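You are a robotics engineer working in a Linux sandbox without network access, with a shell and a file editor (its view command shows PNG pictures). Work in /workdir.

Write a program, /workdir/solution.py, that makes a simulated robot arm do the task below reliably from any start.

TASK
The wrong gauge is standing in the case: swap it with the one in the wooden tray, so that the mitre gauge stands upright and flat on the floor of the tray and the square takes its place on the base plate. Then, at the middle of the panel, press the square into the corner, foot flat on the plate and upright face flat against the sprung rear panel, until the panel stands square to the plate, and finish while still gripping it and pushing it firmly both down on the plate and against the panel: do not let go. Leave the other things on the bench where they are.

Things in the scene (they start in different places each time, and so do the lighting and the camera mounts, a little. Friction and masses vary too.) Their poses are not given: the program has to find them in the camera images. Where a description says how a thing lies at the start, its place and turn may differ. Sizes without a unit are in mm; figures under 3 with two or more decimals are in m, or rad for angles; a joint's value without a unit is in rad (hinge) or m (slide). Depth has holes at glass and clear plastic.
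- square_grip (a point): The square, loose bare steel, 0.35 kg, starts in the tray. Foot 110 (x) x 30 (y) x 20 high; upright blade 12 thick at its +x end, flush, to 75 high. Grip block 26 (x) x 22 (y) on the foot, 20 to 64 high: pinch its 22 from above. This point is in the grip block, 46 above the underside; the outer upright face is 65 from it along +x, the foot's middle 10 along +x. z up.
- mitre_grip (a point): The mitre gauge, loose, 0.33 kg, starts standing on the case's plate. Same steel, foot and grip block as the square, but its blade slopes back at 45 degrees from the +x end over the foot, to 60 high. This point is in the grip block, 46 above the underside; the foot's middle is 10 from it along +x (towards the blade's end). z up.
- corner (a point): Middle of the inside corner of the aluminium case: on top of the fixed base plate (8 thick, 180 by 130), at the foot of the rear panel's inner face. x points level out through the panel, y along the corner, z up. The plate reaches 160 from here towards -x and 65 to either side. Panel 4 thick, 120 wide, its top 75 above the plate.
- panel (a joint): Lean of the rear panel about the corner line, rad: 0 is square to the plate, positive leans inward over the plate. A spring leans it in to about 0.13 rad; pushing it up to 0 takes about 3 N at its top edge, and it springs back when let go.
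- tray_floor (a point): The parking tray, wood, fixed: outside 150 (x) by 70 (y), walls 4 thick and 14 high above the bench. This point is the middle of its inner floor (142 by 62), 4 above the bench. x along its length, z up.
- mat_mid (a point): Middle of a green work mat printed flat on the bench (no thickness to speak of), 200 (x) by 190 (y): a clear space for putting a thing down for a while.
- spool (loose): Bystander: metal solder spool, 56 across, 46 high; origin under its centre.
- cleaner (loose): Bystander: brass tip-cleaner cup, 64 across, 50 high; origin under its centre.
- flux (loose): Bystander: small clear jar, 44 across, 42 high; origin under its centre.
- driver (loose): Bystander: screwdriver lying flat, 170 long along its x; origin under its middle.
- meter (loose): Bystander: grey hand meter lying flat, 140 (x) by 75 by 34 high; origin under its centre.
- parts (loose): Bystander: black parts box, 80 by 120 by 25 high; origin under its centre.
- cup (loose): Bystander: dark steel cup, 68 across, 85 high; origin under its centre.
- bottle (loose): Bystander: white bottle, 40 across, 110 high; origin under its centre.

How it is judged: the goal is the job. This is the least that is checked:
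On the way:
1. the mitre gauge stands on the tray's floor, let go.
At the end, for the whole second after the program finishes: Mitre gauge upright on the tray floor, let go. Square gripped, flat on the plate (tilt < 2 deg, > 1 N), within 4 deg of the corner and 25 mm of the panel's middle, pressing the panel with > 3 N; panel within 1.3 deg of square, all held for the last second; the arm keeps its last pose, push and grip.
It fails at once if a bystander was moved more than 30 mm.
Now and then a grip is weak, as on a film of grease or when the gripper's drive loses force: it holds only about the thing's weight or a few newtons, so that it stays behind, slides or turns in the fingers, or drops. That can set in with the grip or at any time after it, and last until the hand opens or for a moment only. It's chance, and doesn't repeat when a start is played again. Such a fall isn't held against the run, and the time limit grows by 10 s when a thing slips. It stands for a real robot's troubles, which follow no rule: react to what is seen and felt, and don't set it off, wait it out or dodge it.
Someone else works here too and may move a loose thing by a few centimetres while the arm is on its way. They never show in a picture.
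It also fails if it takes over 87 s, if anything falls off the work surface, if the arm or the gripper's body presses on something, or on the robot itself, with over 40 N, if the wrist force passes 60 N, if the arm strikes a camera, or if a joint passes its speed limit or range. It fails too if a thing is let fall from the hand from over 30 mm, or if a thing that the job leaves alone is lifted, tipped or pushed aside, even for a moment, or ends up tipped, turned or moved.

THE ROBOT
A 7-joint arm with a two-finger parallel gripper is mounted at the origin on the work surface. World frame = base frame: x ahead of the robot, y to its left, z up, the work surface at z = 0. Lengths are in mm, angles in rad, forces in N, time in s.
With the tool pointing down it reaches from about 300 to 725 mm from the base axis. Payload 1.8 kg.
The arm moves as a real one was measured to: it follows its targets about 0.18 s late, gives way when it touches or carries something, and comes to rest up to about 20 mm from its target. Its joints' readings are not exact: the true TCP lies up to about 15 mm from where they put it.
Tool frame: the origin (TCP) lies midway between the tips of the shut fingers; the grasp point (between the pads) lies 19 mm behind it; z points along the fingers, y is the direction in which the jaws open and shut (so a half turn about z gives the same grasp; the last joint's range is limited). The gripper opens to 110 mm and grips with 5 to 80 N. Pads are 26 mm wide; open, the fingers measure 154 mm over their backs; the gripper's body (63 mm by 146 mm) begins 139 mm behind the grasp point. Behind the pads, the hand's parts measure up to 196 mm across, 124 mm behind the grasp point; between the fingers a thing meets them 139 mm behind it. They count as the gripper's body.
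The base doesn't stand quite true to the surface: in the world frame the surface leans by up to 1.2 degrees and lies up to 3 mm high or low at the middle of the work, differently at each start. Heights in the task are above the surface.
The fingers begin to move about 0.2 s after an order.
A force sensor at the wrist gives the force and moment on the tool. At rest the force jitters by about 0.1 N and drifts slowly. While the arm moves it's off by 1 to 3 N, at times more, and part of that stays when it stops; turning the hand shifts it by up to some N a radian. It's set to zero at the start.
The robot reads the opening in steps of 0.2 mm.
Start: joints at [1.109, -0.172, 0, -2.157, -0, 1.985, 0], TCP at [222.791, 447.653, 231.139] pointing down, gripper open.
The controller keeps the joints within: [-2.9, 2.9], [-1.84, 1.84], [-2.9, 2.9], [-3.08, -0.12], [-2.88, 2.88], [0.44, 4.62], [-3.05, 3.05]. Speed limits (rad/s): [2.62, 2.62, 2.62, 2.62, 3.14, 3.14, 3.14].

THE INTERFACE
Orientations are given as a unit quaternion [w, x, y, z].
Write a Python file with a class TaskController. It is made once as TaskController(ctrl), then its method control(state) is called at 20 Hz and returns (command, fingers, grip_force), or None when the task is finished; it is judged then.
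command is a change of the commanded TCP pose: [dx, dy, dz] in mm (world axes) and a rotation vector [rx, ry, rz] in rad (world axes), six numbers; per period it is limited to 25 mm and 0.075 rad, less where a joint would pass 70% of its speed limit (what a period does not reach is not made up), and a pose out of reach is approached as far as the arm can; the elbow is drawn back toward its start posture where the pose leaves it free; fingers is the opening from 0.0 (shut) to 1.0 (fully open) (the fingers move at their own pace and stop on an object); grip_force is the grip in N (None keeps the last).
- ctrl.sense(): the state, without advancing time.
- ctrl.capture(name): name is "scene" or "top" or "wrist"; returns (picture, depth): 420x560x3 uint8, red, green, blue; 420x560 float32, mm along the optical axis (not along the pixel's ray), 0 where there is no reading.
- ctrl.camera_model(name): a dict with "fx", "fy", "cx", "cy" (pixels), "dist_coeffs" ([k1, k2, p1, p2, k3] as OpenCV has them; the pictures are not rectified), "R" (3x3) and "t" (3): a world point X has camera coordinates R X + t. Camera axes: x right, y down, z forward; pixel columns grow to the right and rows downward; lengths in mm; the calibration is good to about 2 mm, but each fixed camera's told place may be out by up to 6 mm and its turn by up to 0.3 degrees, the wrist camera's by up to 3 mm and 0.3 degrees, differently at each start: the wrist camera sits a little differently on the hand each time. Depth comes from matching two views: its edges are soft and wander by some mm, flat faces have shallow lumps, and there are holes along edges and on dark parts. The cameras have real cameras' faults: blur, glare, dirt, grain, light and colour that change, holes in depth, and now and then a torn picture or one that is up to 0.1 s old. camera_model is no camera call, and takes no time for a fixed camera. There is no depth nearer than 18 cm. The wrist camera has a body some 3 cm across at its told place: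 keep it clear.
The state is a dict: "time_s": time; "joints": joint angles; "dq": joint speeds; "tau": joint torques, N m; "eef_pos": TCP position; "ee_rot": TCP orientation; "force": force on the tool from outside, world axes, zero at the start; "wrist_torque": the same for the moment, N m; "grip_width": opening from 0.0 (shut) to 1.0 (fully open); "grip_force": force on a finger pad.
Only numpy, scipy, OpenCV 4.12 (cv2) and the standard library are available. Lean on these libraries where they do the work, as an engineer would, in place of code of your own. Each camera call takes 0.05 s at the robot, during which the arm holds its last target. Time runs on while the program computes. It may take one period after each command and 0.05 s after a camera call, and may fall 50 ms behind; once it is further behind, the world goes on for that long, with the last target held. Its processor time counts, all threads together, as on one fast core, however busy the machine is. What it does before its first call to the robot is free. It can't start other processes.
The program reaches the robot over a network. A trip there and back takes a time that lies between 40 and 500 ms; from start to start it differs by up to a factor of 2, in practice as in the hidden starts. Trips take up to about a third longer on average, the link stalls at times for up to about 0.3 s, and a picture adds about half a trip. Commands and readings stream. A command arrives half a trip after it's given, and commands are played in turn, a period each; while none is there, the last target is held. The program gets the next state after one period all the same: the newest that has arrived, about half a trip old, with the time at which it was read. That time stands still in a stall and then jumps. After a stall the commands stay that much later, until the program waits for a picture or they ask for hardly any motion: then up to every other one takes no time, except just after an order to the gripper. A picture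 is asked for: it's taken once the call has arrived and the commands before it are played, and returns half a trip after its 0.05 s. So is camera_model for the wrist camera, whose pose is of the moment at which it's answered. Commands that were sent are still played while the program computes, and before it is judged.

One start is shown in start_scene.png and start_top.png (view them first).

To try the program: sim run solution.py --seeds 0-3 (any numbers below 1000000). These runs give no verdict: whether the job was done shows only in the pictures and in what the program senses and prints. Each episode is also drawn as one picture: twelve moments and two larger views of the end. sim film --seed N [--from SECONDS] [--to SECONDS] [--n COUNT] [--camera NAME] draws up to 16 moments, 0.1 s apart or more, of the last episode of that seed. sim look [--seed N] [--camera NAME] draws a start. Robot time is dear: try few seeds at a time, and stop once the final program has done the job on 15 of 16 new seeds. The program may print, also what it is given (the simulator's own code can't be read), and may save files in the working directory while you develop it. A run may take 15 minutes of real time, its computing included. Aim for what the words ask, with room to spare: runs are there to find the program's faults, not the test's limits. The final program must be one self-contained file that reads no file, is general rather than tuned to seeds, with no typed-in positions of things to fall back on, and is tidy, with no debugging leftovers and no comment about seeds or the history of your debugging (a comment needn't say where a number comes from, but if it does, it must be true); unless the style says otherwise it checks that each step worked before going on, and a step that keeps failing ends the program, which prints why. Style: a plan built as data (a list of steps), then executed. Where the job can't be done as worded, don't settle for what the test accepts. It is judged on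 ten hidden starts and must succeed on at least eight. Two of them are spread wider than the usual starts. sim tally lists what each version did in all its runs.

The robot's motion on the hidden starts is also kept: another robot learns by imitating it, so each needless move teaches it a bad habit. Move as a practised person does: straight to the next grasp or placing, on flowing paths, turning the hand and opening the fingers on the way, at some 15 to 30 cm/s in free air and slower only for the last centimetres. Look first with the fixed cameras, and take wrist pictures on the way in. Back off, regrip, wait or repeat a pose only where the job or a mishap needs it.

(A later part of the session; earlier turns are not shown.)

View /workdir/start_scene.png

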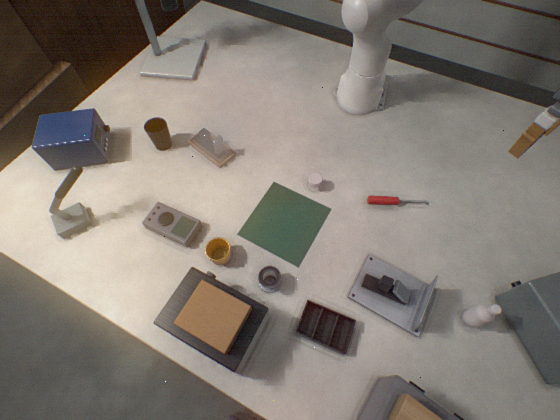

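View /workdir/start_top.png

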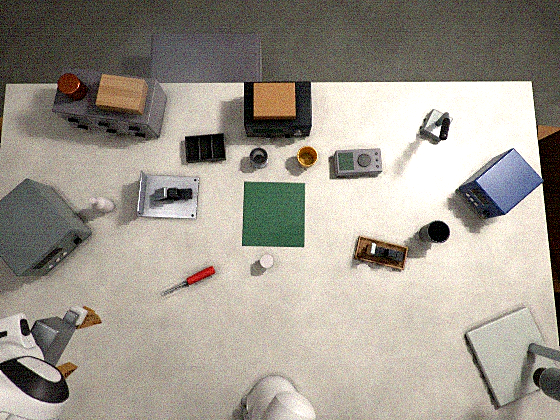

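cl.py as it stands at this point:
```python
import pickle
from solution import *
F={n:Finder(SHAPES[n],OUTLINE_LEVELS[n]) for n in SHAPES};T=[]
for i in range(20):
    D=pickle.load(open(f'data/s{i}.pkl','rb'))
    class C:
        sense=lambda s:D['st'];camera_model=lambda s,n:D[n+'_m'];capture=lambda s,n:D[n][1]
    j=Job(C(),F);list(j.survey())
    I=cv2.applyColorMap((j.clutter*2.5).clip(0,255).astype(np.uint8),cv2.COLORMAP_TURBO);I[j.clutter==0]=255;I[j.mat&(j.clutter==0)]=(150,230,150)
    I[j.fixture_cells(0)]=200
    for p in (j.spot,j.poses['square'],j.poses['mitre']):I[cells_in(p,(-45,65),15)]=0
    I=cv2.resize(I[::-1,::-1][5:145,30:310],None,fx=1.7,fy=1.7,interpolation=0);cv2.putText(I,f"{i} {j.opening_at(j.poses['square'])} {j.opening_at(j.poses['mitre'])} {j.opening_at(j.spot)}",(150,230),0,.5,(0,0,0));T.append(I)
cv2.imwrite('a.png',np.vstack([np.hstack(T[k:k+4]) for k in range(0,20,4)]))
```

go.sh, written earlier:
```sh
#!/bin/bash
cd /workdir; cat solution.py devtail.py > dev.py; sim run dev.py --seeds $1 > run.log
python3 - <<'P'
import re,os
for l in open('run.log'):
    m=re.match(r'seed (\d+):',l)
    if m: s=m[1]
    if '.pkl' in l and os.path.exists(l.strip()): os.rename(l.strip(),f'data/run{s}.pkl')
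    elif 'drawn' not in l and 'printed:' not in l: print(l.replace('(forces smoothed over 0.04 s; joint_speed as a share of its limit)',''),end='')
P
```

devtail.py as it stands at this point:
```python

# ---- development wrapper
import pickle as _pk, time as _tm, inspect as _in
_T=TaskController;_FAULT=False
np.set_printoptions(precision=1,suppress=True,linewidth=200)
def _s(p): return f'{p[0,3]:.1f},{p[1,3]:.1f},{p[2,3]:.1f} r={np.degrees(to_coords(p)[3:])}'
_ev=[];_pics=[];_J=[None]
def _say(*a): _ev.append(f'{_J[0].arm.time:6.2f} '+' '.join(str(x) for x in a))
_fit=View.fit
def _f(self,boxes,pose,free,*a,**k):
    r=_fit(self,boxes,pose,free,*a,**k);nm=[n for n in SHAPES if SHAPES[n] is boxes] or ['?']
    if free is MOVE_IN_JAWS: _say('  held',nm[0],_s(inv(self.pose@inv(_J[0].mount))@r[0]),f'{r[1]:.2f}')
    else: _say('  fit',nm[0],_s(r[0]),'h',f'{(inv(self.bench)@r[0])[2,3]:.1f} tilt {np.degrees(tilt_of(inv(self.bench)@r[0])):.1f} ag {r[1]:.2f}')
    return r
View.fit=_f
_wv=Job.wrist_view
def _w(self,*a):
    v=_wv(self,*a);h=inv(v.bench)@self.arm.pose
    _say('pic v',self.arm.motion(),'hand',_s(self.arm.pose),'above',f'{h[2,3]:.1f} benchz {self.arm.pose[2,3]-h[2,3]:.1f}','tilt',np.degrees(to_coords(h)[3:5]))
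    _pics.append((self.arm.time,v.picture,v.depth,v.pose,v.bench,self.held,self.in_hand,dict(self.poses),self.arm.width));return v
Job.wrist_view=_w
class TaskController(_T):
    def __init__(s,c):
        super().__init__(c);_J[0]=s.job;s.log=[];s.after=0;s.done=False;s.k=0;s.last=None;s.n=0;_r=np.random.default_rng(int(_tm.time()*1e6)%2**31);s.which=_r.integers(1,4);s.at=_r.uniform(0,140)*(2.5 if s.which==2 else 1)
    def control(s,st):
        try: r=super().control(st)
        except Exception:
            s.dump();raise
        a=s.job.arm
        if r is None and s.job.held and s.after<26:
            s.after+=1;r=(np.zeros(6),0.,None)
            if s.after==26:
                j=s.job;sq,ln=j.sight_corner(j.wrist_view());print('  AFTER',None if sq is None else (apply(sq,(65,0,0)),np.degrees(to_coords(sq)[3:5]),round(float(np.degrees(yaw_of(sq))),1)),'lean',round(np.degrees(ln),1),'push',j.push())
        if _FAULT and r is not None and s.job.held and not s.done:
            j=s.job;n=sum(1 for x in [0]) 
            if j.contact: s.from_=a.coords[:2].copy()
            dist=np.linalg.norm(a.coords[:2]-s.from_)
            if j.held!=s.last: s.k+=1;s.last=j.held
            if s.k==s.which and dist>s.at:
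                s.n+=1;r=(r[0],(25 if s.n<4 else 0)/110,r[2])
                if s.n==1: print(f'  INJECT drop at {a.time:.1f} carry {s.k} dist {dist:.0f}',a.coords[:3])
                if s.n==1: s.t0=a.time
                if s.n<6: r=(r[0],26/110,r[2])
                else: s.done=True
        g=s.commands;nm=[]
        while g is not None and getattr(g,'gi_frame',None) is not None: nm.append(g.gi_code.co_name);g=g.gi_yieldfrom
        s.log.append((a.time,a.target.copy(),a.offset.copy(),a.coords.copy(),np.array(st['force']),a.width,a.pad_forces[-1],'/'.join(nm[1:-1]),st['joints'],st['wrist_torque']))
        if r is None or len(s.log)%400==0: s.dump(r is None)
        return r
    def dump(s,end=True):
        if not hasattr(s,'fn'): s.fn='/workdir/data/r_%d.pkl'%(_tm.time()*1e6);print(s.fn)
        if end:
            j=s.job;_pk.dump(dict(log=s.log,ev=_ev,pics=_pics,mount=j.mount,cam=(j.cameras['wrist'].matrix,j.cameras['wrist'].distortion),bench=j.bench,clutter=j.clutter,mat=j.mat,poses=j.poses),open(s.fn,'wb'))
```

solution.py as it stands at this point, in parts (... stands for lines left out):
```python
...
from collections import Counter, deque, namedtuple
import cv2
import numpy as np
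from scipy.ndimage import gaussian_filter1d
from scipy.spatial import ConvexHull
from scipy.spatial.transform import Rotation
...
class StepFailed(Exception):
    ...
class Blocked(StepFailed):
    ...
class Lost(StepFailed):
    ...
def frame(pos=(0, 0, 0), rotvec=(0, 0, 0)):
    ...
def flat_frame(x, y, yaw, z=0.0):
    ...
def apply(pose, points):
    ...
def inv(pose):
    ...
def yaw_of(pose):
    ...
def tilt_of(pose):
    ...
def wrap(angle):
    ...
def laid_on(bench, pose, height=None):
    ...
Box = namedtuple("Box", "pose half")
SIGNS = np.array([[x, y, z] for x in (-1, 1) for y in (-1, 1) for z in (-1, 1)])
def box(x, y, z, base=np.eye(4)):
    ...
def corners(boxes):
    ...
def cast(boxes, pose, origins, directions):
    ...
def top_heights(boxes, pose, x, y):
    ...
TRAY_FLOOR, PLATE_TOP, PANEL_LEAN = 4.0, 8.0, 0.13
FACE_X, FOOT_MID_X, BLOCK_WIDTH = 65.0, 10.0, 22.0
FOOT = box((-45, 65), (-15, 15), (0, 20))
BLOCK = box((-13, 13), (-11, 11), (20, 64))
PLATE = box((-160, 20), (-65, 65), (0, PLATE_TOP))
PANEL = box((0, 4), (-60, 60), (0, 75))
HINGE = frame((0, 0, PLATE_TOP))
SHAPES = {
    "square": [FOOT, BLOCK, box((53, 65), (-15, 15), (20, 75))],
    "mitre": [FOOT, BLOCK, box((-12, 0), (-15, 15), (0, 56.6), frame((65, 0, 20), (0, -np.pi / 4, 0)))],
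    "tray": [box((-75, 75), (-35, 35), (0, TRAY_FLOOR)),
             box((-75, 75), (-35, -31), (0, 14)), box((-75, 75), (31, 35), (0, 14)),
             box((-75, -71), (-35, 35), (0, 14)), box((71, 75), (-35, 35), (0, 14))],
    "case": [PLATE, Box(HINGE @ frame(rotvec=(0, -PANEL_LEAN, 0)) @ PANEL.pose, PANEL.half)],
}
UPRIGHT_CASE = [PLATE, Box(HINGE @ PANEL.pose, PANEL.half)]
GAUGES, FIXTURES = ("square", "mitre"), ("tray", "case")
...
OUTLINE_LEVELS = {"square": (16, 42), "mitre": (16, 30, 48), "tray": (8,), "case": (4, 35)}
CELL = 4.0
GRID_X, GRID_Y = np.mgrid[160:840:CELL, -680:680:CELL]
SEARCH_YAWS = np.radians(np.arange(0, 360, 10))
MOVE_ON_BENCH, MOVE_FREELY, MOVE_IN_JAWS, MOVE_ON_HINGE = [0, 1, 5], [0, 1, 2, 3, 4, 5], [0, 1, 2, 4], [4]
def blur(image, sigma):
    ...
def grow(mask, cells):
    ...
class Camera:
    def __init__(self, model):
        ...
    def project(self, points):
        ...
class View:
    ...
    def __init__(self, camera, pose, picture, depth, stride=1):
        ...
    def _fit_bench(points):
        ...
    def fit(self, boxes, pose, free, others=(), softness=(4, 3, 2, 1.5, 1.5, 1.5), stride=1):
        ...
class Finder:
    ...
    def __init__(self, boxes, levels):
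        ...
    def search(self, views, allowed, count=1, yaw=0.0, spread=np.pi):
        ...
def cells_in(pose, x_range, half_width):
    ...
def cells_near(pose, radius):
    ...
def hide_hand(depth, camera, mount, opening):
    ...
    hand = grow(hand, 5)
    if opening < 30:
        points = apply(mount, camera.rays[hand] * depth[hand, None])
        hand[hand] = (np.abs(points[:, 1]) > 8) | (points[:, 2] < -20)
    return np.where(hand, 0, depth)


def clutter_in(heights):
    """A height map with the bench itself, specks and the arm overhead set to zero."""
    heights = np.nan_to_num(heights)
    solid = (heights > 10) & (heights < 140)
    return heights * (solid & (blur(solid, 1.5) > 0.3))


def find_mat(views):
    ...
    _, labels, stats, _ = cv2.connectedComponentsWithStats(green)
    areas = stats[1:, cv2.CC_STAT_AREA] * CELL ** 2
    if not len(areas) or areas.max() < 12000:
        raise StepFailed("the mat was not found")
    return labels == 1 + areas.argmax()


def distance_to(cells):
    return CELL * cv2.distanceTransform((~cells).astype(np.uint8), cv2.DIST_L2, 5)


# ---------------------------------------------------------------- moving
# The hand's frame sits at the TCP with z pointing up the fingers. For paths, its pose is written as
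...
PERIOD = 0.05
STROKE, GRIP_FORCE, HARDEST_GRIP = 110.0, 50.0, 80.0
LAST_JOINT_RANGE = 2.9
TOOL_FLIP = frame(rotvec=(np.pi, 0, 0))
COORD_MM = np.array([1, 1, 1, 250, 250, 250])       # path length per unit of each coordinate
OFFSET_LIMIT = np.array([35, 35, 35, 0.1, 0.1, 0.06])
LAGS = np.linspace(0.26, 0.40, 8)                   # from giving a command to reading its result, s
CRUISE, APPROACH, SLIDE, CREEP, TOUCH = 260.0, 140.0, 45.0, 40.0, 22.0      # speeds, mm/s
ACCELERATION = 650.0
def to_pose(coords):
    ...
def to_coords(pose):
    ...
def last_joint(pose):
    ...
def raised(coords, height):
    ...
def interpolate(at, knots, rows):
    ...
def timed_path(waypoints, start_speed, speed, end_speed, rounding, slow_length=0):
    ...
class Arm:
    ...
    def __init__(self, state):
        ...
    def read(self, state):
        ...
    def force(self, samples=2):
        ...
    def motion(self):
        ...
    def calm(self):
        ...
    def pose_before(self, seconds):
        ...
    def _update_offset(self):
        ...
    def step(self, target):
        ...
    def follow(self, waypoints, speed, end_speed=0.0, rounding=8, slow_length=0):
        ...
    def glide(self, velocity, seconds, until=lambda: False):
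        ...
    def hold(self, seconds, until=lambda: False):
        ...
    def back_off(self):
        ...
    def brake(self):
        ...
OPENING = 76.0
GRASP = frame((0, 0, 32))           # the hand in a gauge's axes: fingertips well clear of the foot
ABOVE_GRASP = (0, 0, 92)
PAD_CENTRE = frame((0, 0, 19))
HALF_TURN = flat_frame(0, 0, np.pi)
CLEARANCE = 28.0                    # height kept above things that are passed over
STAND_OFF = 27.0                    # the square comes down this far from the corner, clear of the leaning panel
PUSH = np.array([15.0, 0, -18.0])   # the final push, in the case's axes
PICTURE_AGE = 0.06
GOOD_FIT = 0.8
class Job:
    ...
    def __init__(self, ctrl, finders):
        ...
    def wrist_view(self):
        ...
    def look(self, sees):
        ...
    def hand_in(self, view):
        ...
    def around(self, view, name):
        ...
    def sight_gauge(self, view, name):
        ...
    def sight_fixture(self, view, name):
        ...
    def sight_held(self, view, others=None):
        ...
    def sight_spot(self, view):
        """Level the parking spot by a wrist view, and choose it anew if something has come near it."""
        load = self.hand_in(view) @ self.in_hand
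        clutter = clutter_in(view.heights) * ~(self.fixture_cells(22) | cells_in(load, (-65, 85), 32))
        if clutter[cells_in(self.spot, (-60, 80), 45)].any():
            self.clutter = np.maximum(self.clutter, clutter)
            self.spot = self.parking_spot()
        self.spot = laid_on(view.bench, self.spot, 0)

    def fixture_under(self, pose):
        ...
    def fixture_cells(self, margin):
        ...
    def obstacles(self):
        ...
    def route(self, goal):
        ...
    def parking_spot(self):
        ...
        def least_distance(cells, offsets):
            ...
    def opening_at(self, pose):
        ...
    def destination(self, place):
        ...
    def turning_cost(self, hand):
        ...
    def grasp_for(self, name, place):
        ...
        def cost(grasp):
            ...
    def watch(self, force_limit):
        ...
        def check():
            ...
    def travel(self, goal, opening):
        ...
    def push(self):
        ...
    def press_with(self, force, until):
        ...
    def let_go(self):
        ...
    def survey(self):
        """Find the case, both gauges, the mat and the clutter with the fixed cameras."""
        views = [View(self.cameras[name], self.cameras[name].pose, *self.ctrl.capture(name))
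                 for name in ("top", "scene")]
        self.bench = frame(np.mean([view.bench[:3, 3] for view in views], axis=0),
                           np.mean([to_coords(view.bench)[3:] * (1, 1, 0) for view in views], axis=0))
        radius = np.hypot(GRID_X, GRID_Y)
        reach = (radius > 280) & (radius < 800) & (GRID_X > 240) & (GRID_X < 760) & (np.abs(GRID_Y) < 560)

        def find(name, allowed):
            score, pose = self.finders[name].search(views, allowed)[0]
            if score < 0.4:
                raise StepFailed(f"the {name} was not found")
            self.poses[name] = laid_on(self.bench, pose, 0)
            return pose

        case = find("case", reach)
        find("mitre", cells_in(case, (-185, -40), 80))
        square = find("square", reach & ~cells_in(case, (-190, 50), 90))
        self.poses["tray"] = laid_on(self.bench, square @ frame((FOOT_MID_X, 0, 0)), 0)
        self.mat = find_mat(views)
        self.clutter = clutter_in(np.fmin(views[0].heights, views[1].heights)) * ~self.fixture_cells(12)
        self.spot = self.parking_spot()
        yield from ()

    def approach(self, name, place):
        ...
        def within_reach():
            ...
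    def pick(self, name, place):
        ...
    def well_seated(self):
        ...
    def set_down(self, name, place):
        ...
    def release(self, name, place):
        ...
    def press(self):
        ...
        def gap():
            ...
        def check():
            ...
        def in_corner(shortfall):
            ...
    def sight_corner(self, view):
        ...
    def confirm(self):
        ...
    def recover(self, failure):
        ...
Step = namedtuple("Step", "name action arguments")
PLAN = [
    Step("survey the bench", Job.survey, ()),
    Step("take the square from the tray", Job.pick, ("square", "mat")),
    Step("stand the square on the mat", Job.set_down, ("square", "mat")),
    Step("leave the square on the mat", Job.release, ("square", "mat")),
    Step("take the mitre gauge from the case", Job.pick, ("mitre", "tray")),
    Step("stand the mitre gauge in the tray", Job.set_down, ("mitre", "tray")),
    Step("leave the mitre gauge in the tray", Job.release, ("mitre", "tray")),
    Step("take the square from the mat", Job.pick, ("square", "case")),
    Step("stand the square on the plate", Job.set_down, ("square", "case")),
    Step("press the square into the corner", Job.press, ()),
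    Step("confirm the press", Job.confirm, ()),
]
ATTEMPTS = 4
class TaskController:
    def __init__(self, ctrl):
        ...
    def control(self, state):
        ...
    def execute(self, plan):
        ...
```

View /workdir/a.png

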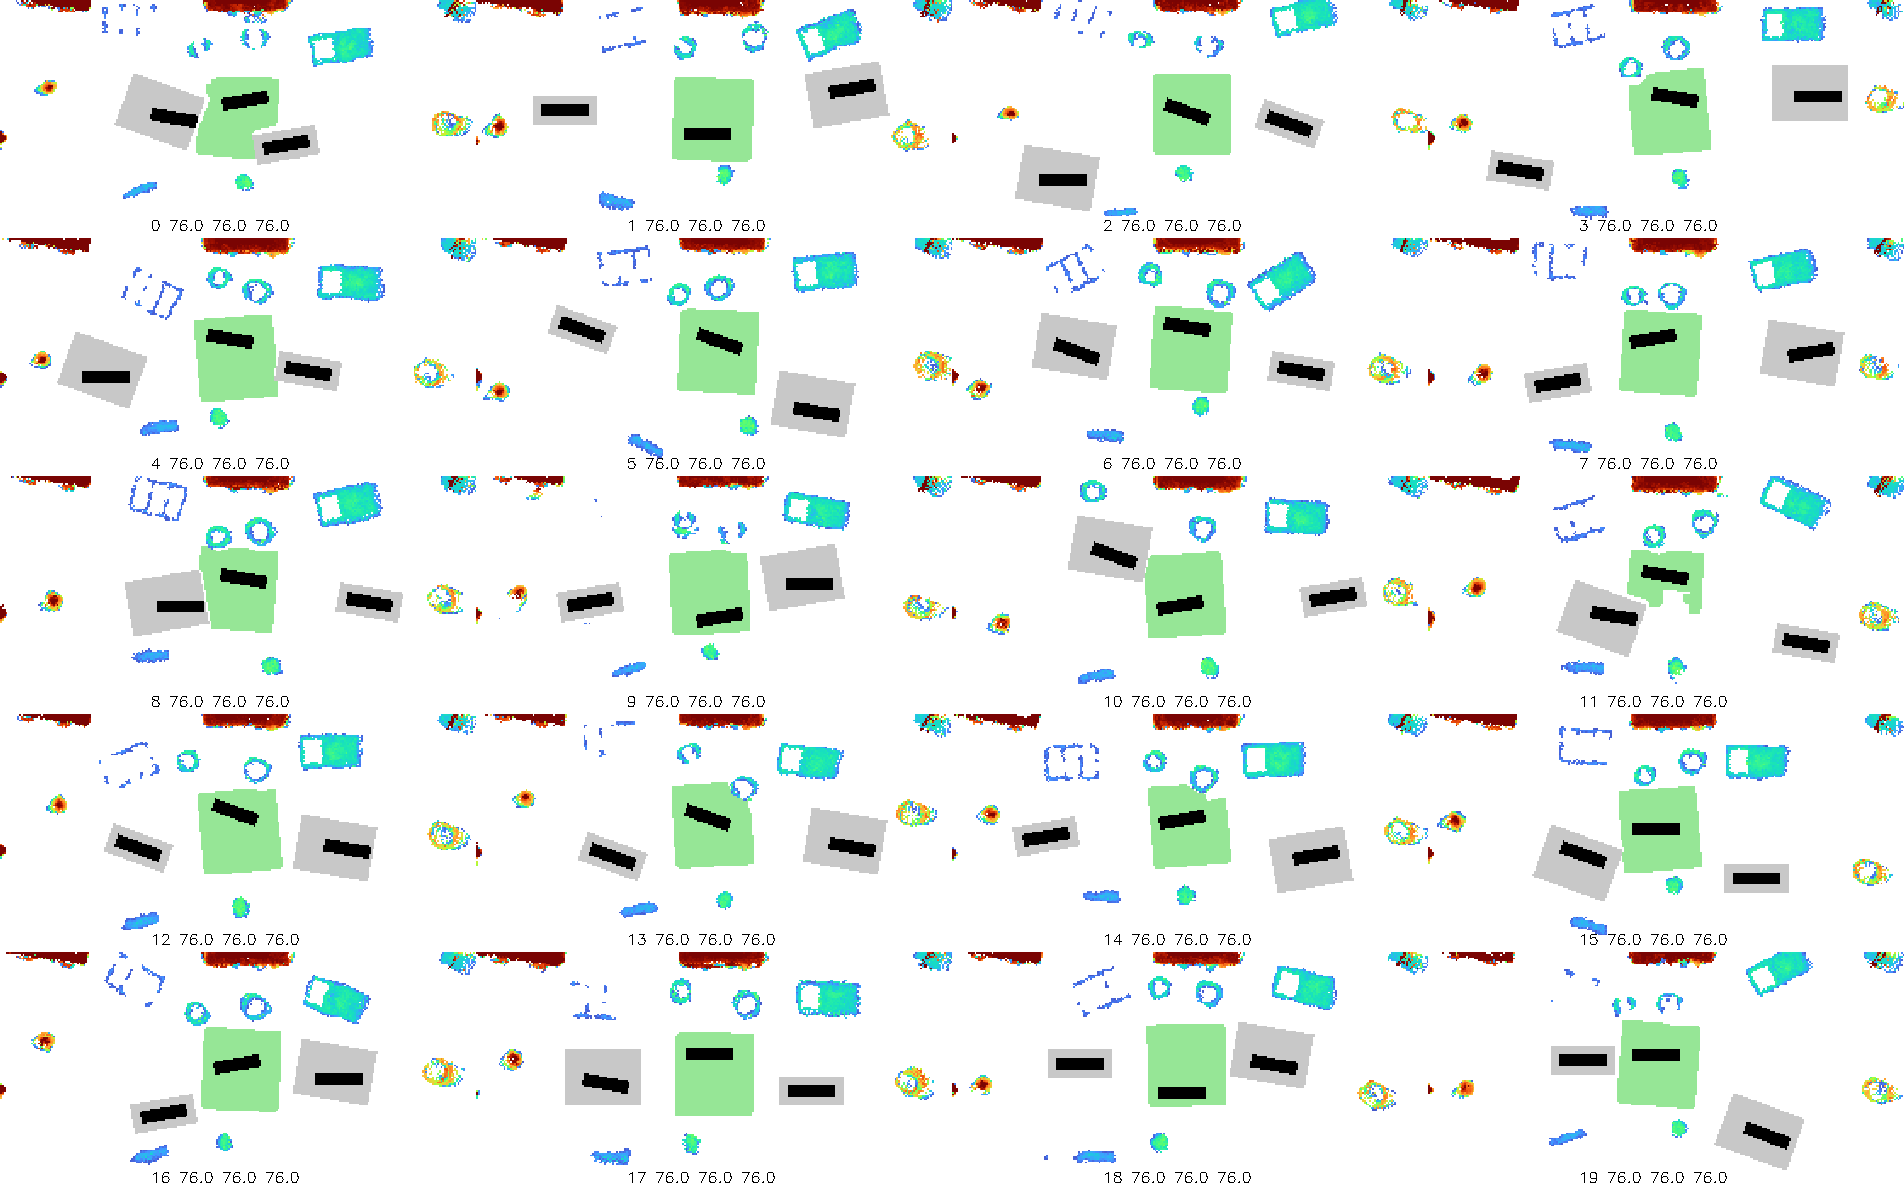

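```bash
cd /workdir; python3 - <<'E'
exec(open('ed.py').read())
between('def clutter_in','def distance_to','''def clutter_in(views):
    """Heights of what stands on the bench in all the views, without specks or the arm overhead."""
    maps = [cv2.dilate(np.nan_to_num(view.heights, nan=-100), np.ones((3, 3))) for view in views]
    heights = np.nan_to_num(np.fmin.reduce([np.where(m > -100, m, np.nan) for m in maps]))
    solid = (heights > 11) & (heights < 140)
    return heights * (solid & (blur(solid, 2) > 0.35))


def find_mat(views):
    """The map cells covered by the green mat."""
    green = np.zeros(GRID_X.shape, bool)
    for view in views:
        ground = apply(inv(view.pose) @ view.bench, np.dstack([GRID_X, GRID_Y, 0 * GRID_X]))
        pixels = ground / ground[..., 2:] @ view.camera.matrix.T
        colour = cv2.remap(blur(view.picture, 1.5), pixels[..., :2].astype(np.float32), None, cv2.INTER_LINEAR)
        bench_colour = np.median(colour[np.abs(view.heights) < 5], axis=0)
        r, g, b = np.moveaxis((colour + 3) / (bench_colour + 3), -1, 0)
        green |= (g > 1.25 * r) & (g > b) & ~(view.heights > 10)
    green = cv2.morphologyEx(green.astype(np.uint8), cv2.MORPH_OPEN, np.ones((5, 5)))
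    _, labels, stats, _ = cv2.connectedComponentsWithStats(green)
    areas = stats[1:, cv2.CC_STAT_AREA] * CELL ** 2
    if not len(areas) or areas.max() < 12000:
        raise StepFailed("the mat was not found")
    return labels == 1 + areas.argmax()


''')
rep("clutter_in(np.fmin(views[0].heights, views[1].heights)) * ~self.fixture_cells(12)","clutter_in(views) * ~self.fixture_cells(16)")
rep("clutter_in(view.heights) * ~(self.fixture_cells(22) | cells_in(load, (-65, 85), 32))","clutter_in([view]) * ~(self.fixture_cells(22) | cells_in(load, (-75, 90), 36))")
rep("cells_in(self.spot, (-60, 80), 45)","cells_in(self.spot, (-60, 80), 55)")
save()
d=open('devtail.py').read()
d+='''
_ps=Job.parking_spot
def _p(self):
    r=_ps(self);_say('spot',_s(r));return r
Job.parking_spot=_p
if _FAULT2:
    _ap=Job.approach;_seen=set()
    def _a(self,name,place):
        if (name,place) not in _seen:
            _seen.add((name,place));r=np.random.default_rng(int(_tm.time()*1e6)%2**31);a=r.uniform(0,6.3)
            self.poses[name]=self.poses[name]@flat_frame(42*np.cos(a),42*np.sin(a),r.uniform(-.4,.4))
        v=yield from _ap(self,name,place)
        if place=='case' and 'late' not in _seen:
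            _seen.add('late');r=np.random.default_rng(int(_tm.time()*1e6)%2**31);o=[(0,34),(0,-34),(30,0),(-30,0)][r.integers(4)];print('  INJECT late shift',o)
            self.poses[name]=self.poses[name]@flat_frame(*o,0)
        return v
    Job.approach=_a
'''
d=d.replace("_FAULT=False","_FAULT=False;_FAULT2=False")
open('devtail.py','w').write(d)
E
sed -i 's/s\/_FAULT=False\/_FAULT=True\//s\/_FAULT$2=False\/_FAULT$2=True\//' go.sh; cat go.sh | head -2; python3 cl.py; ./go.sh 30-34 2
```

View /workdir/a.png

```text
#!/bin/bash
cd /workdir; cat solution.py devtail.py > dev.py; [ -n "$2" ] && sed -i "s/_FAULT$2=False/_FAULT$2=True/" dev.py; sim run dev.py --seeds $1 > run.log
seed 30: ran (38.51 s, 0.88 s of it while the program computed)
  peaks : {'wrist_N': 21.87, 'joint_speed': 0.31}
      INJECT late shift (30, 0)
    26.1 s: 'take the square from the mat' failed: the fingers did not close on the square's grip block
    square -0.1 mm from the corner, -4.2 mm from the middle, turned -0.6 deg, tilted 0.1 deg, pushed 14.7 N forward and 16.7 N down; panel leans 0.1 deg
    done after 35.7 s
      AFTER (array([ 0.2, -4.2,  0.1]), array([ 0.2, -0.2]), -0.6) lean 0.1 push [ 15.2  -2.8 -18.7]
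seed 31: ran (37.38 s, 0.75 s of it while the program computed)
  peaks : {'wrist_N': 19.62, 'joint_speed': 0.26}
    13.7 s: 'stand the mitre gauge in the tray' failed: the grip has gone weak
      INJECT late shift (0, -34)
    24.1 s: 'take the square from the mat' failed: the hand ran into something
    square -0.2 mm from the corner, -7.4 mm from the middle, turned -0.1 deg, tilted 0.5 deg, pushed 14.5 N forward and 17.6 N down; panel leans -0.1 deg
    done after 34.5 s
      AFTER (array([ 0.1, -7.5, -0.4]), array([-0.5,  0.4]), -0.1) lean -0.2 push [ 14.1  -0.6 -18.9]
seed 32: ran (40.45 s, 0.96 s of it while the program computed)
  peaks : {'wrist_N': 20.06, 'joint_speed': 0.29}
    15.5 s: 'stand the mitre gauge in the tray' failed: the grip has gone weak
      INJECT late shift (30, 0)
    27.8 s: 'take the square from the mat' failed: the fingers did not close on the square's grip block
    square -0.4 mm from the corner, -8.8 mm from the middle, turned -0.6 deg, tilted 0.6 deg, pushed 14.2 N forward and 17.1 N down; panel leans 0.0 deg
    done after 37.7 s
      AFTER (array([ 0.3, -8.8,  0.1]), array([-0.6, -0.3]), -0.5) lean -0.0 push [ 14.2  -1.5 -19.1]
seed 33: ran (39.18 s, 0.88 s of it while the program computed)
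  peaks : {'wrist_N': 20.37, 'joint_speed': 0.36}
      INJECT late shift (30, 0)
    25.9 s: 'take the square from the mat' failed: the fingers did not close on the square's grip block
    square 0.0 mm from the corner, -1.1 mm from the middle, turned -0.3 deg, tilted 0.4 deg, pushed 13.6 N forward and 17.3 N down; panel leans 0.0 deg
    done after 36.4 s
      AFTER (array([-0. , -0.9,  0.1]), array([-0.5, -0.1]), -0.0) lean -0.2 push [ 13.7  -1.4 -18.7]
seed 34: ran (34.59 s, 0.53 s of it while the program computed)
  peaks : {'wrist_N': 20.28, 'joint_speed': 0.34}
      INJECT late shift (0, 34)
    22.4 s: 'take the square from the mat' failed: the hand ran into something
    square -0.5 mm from the corner, 1.6 mm from the middle, turned -0.0 deg, tilted 0.3 deg, pushed 14.1 N forward and 17.8 N down; panel leans -0.3 deg
    done after 31.8 s
      AFTER (array([0.3, 1.4, 0.4]), array([-0.1, -0.5]), -0.5) lean 0.1 push [ 14.3  -1.8 -18.3]
5 run
```

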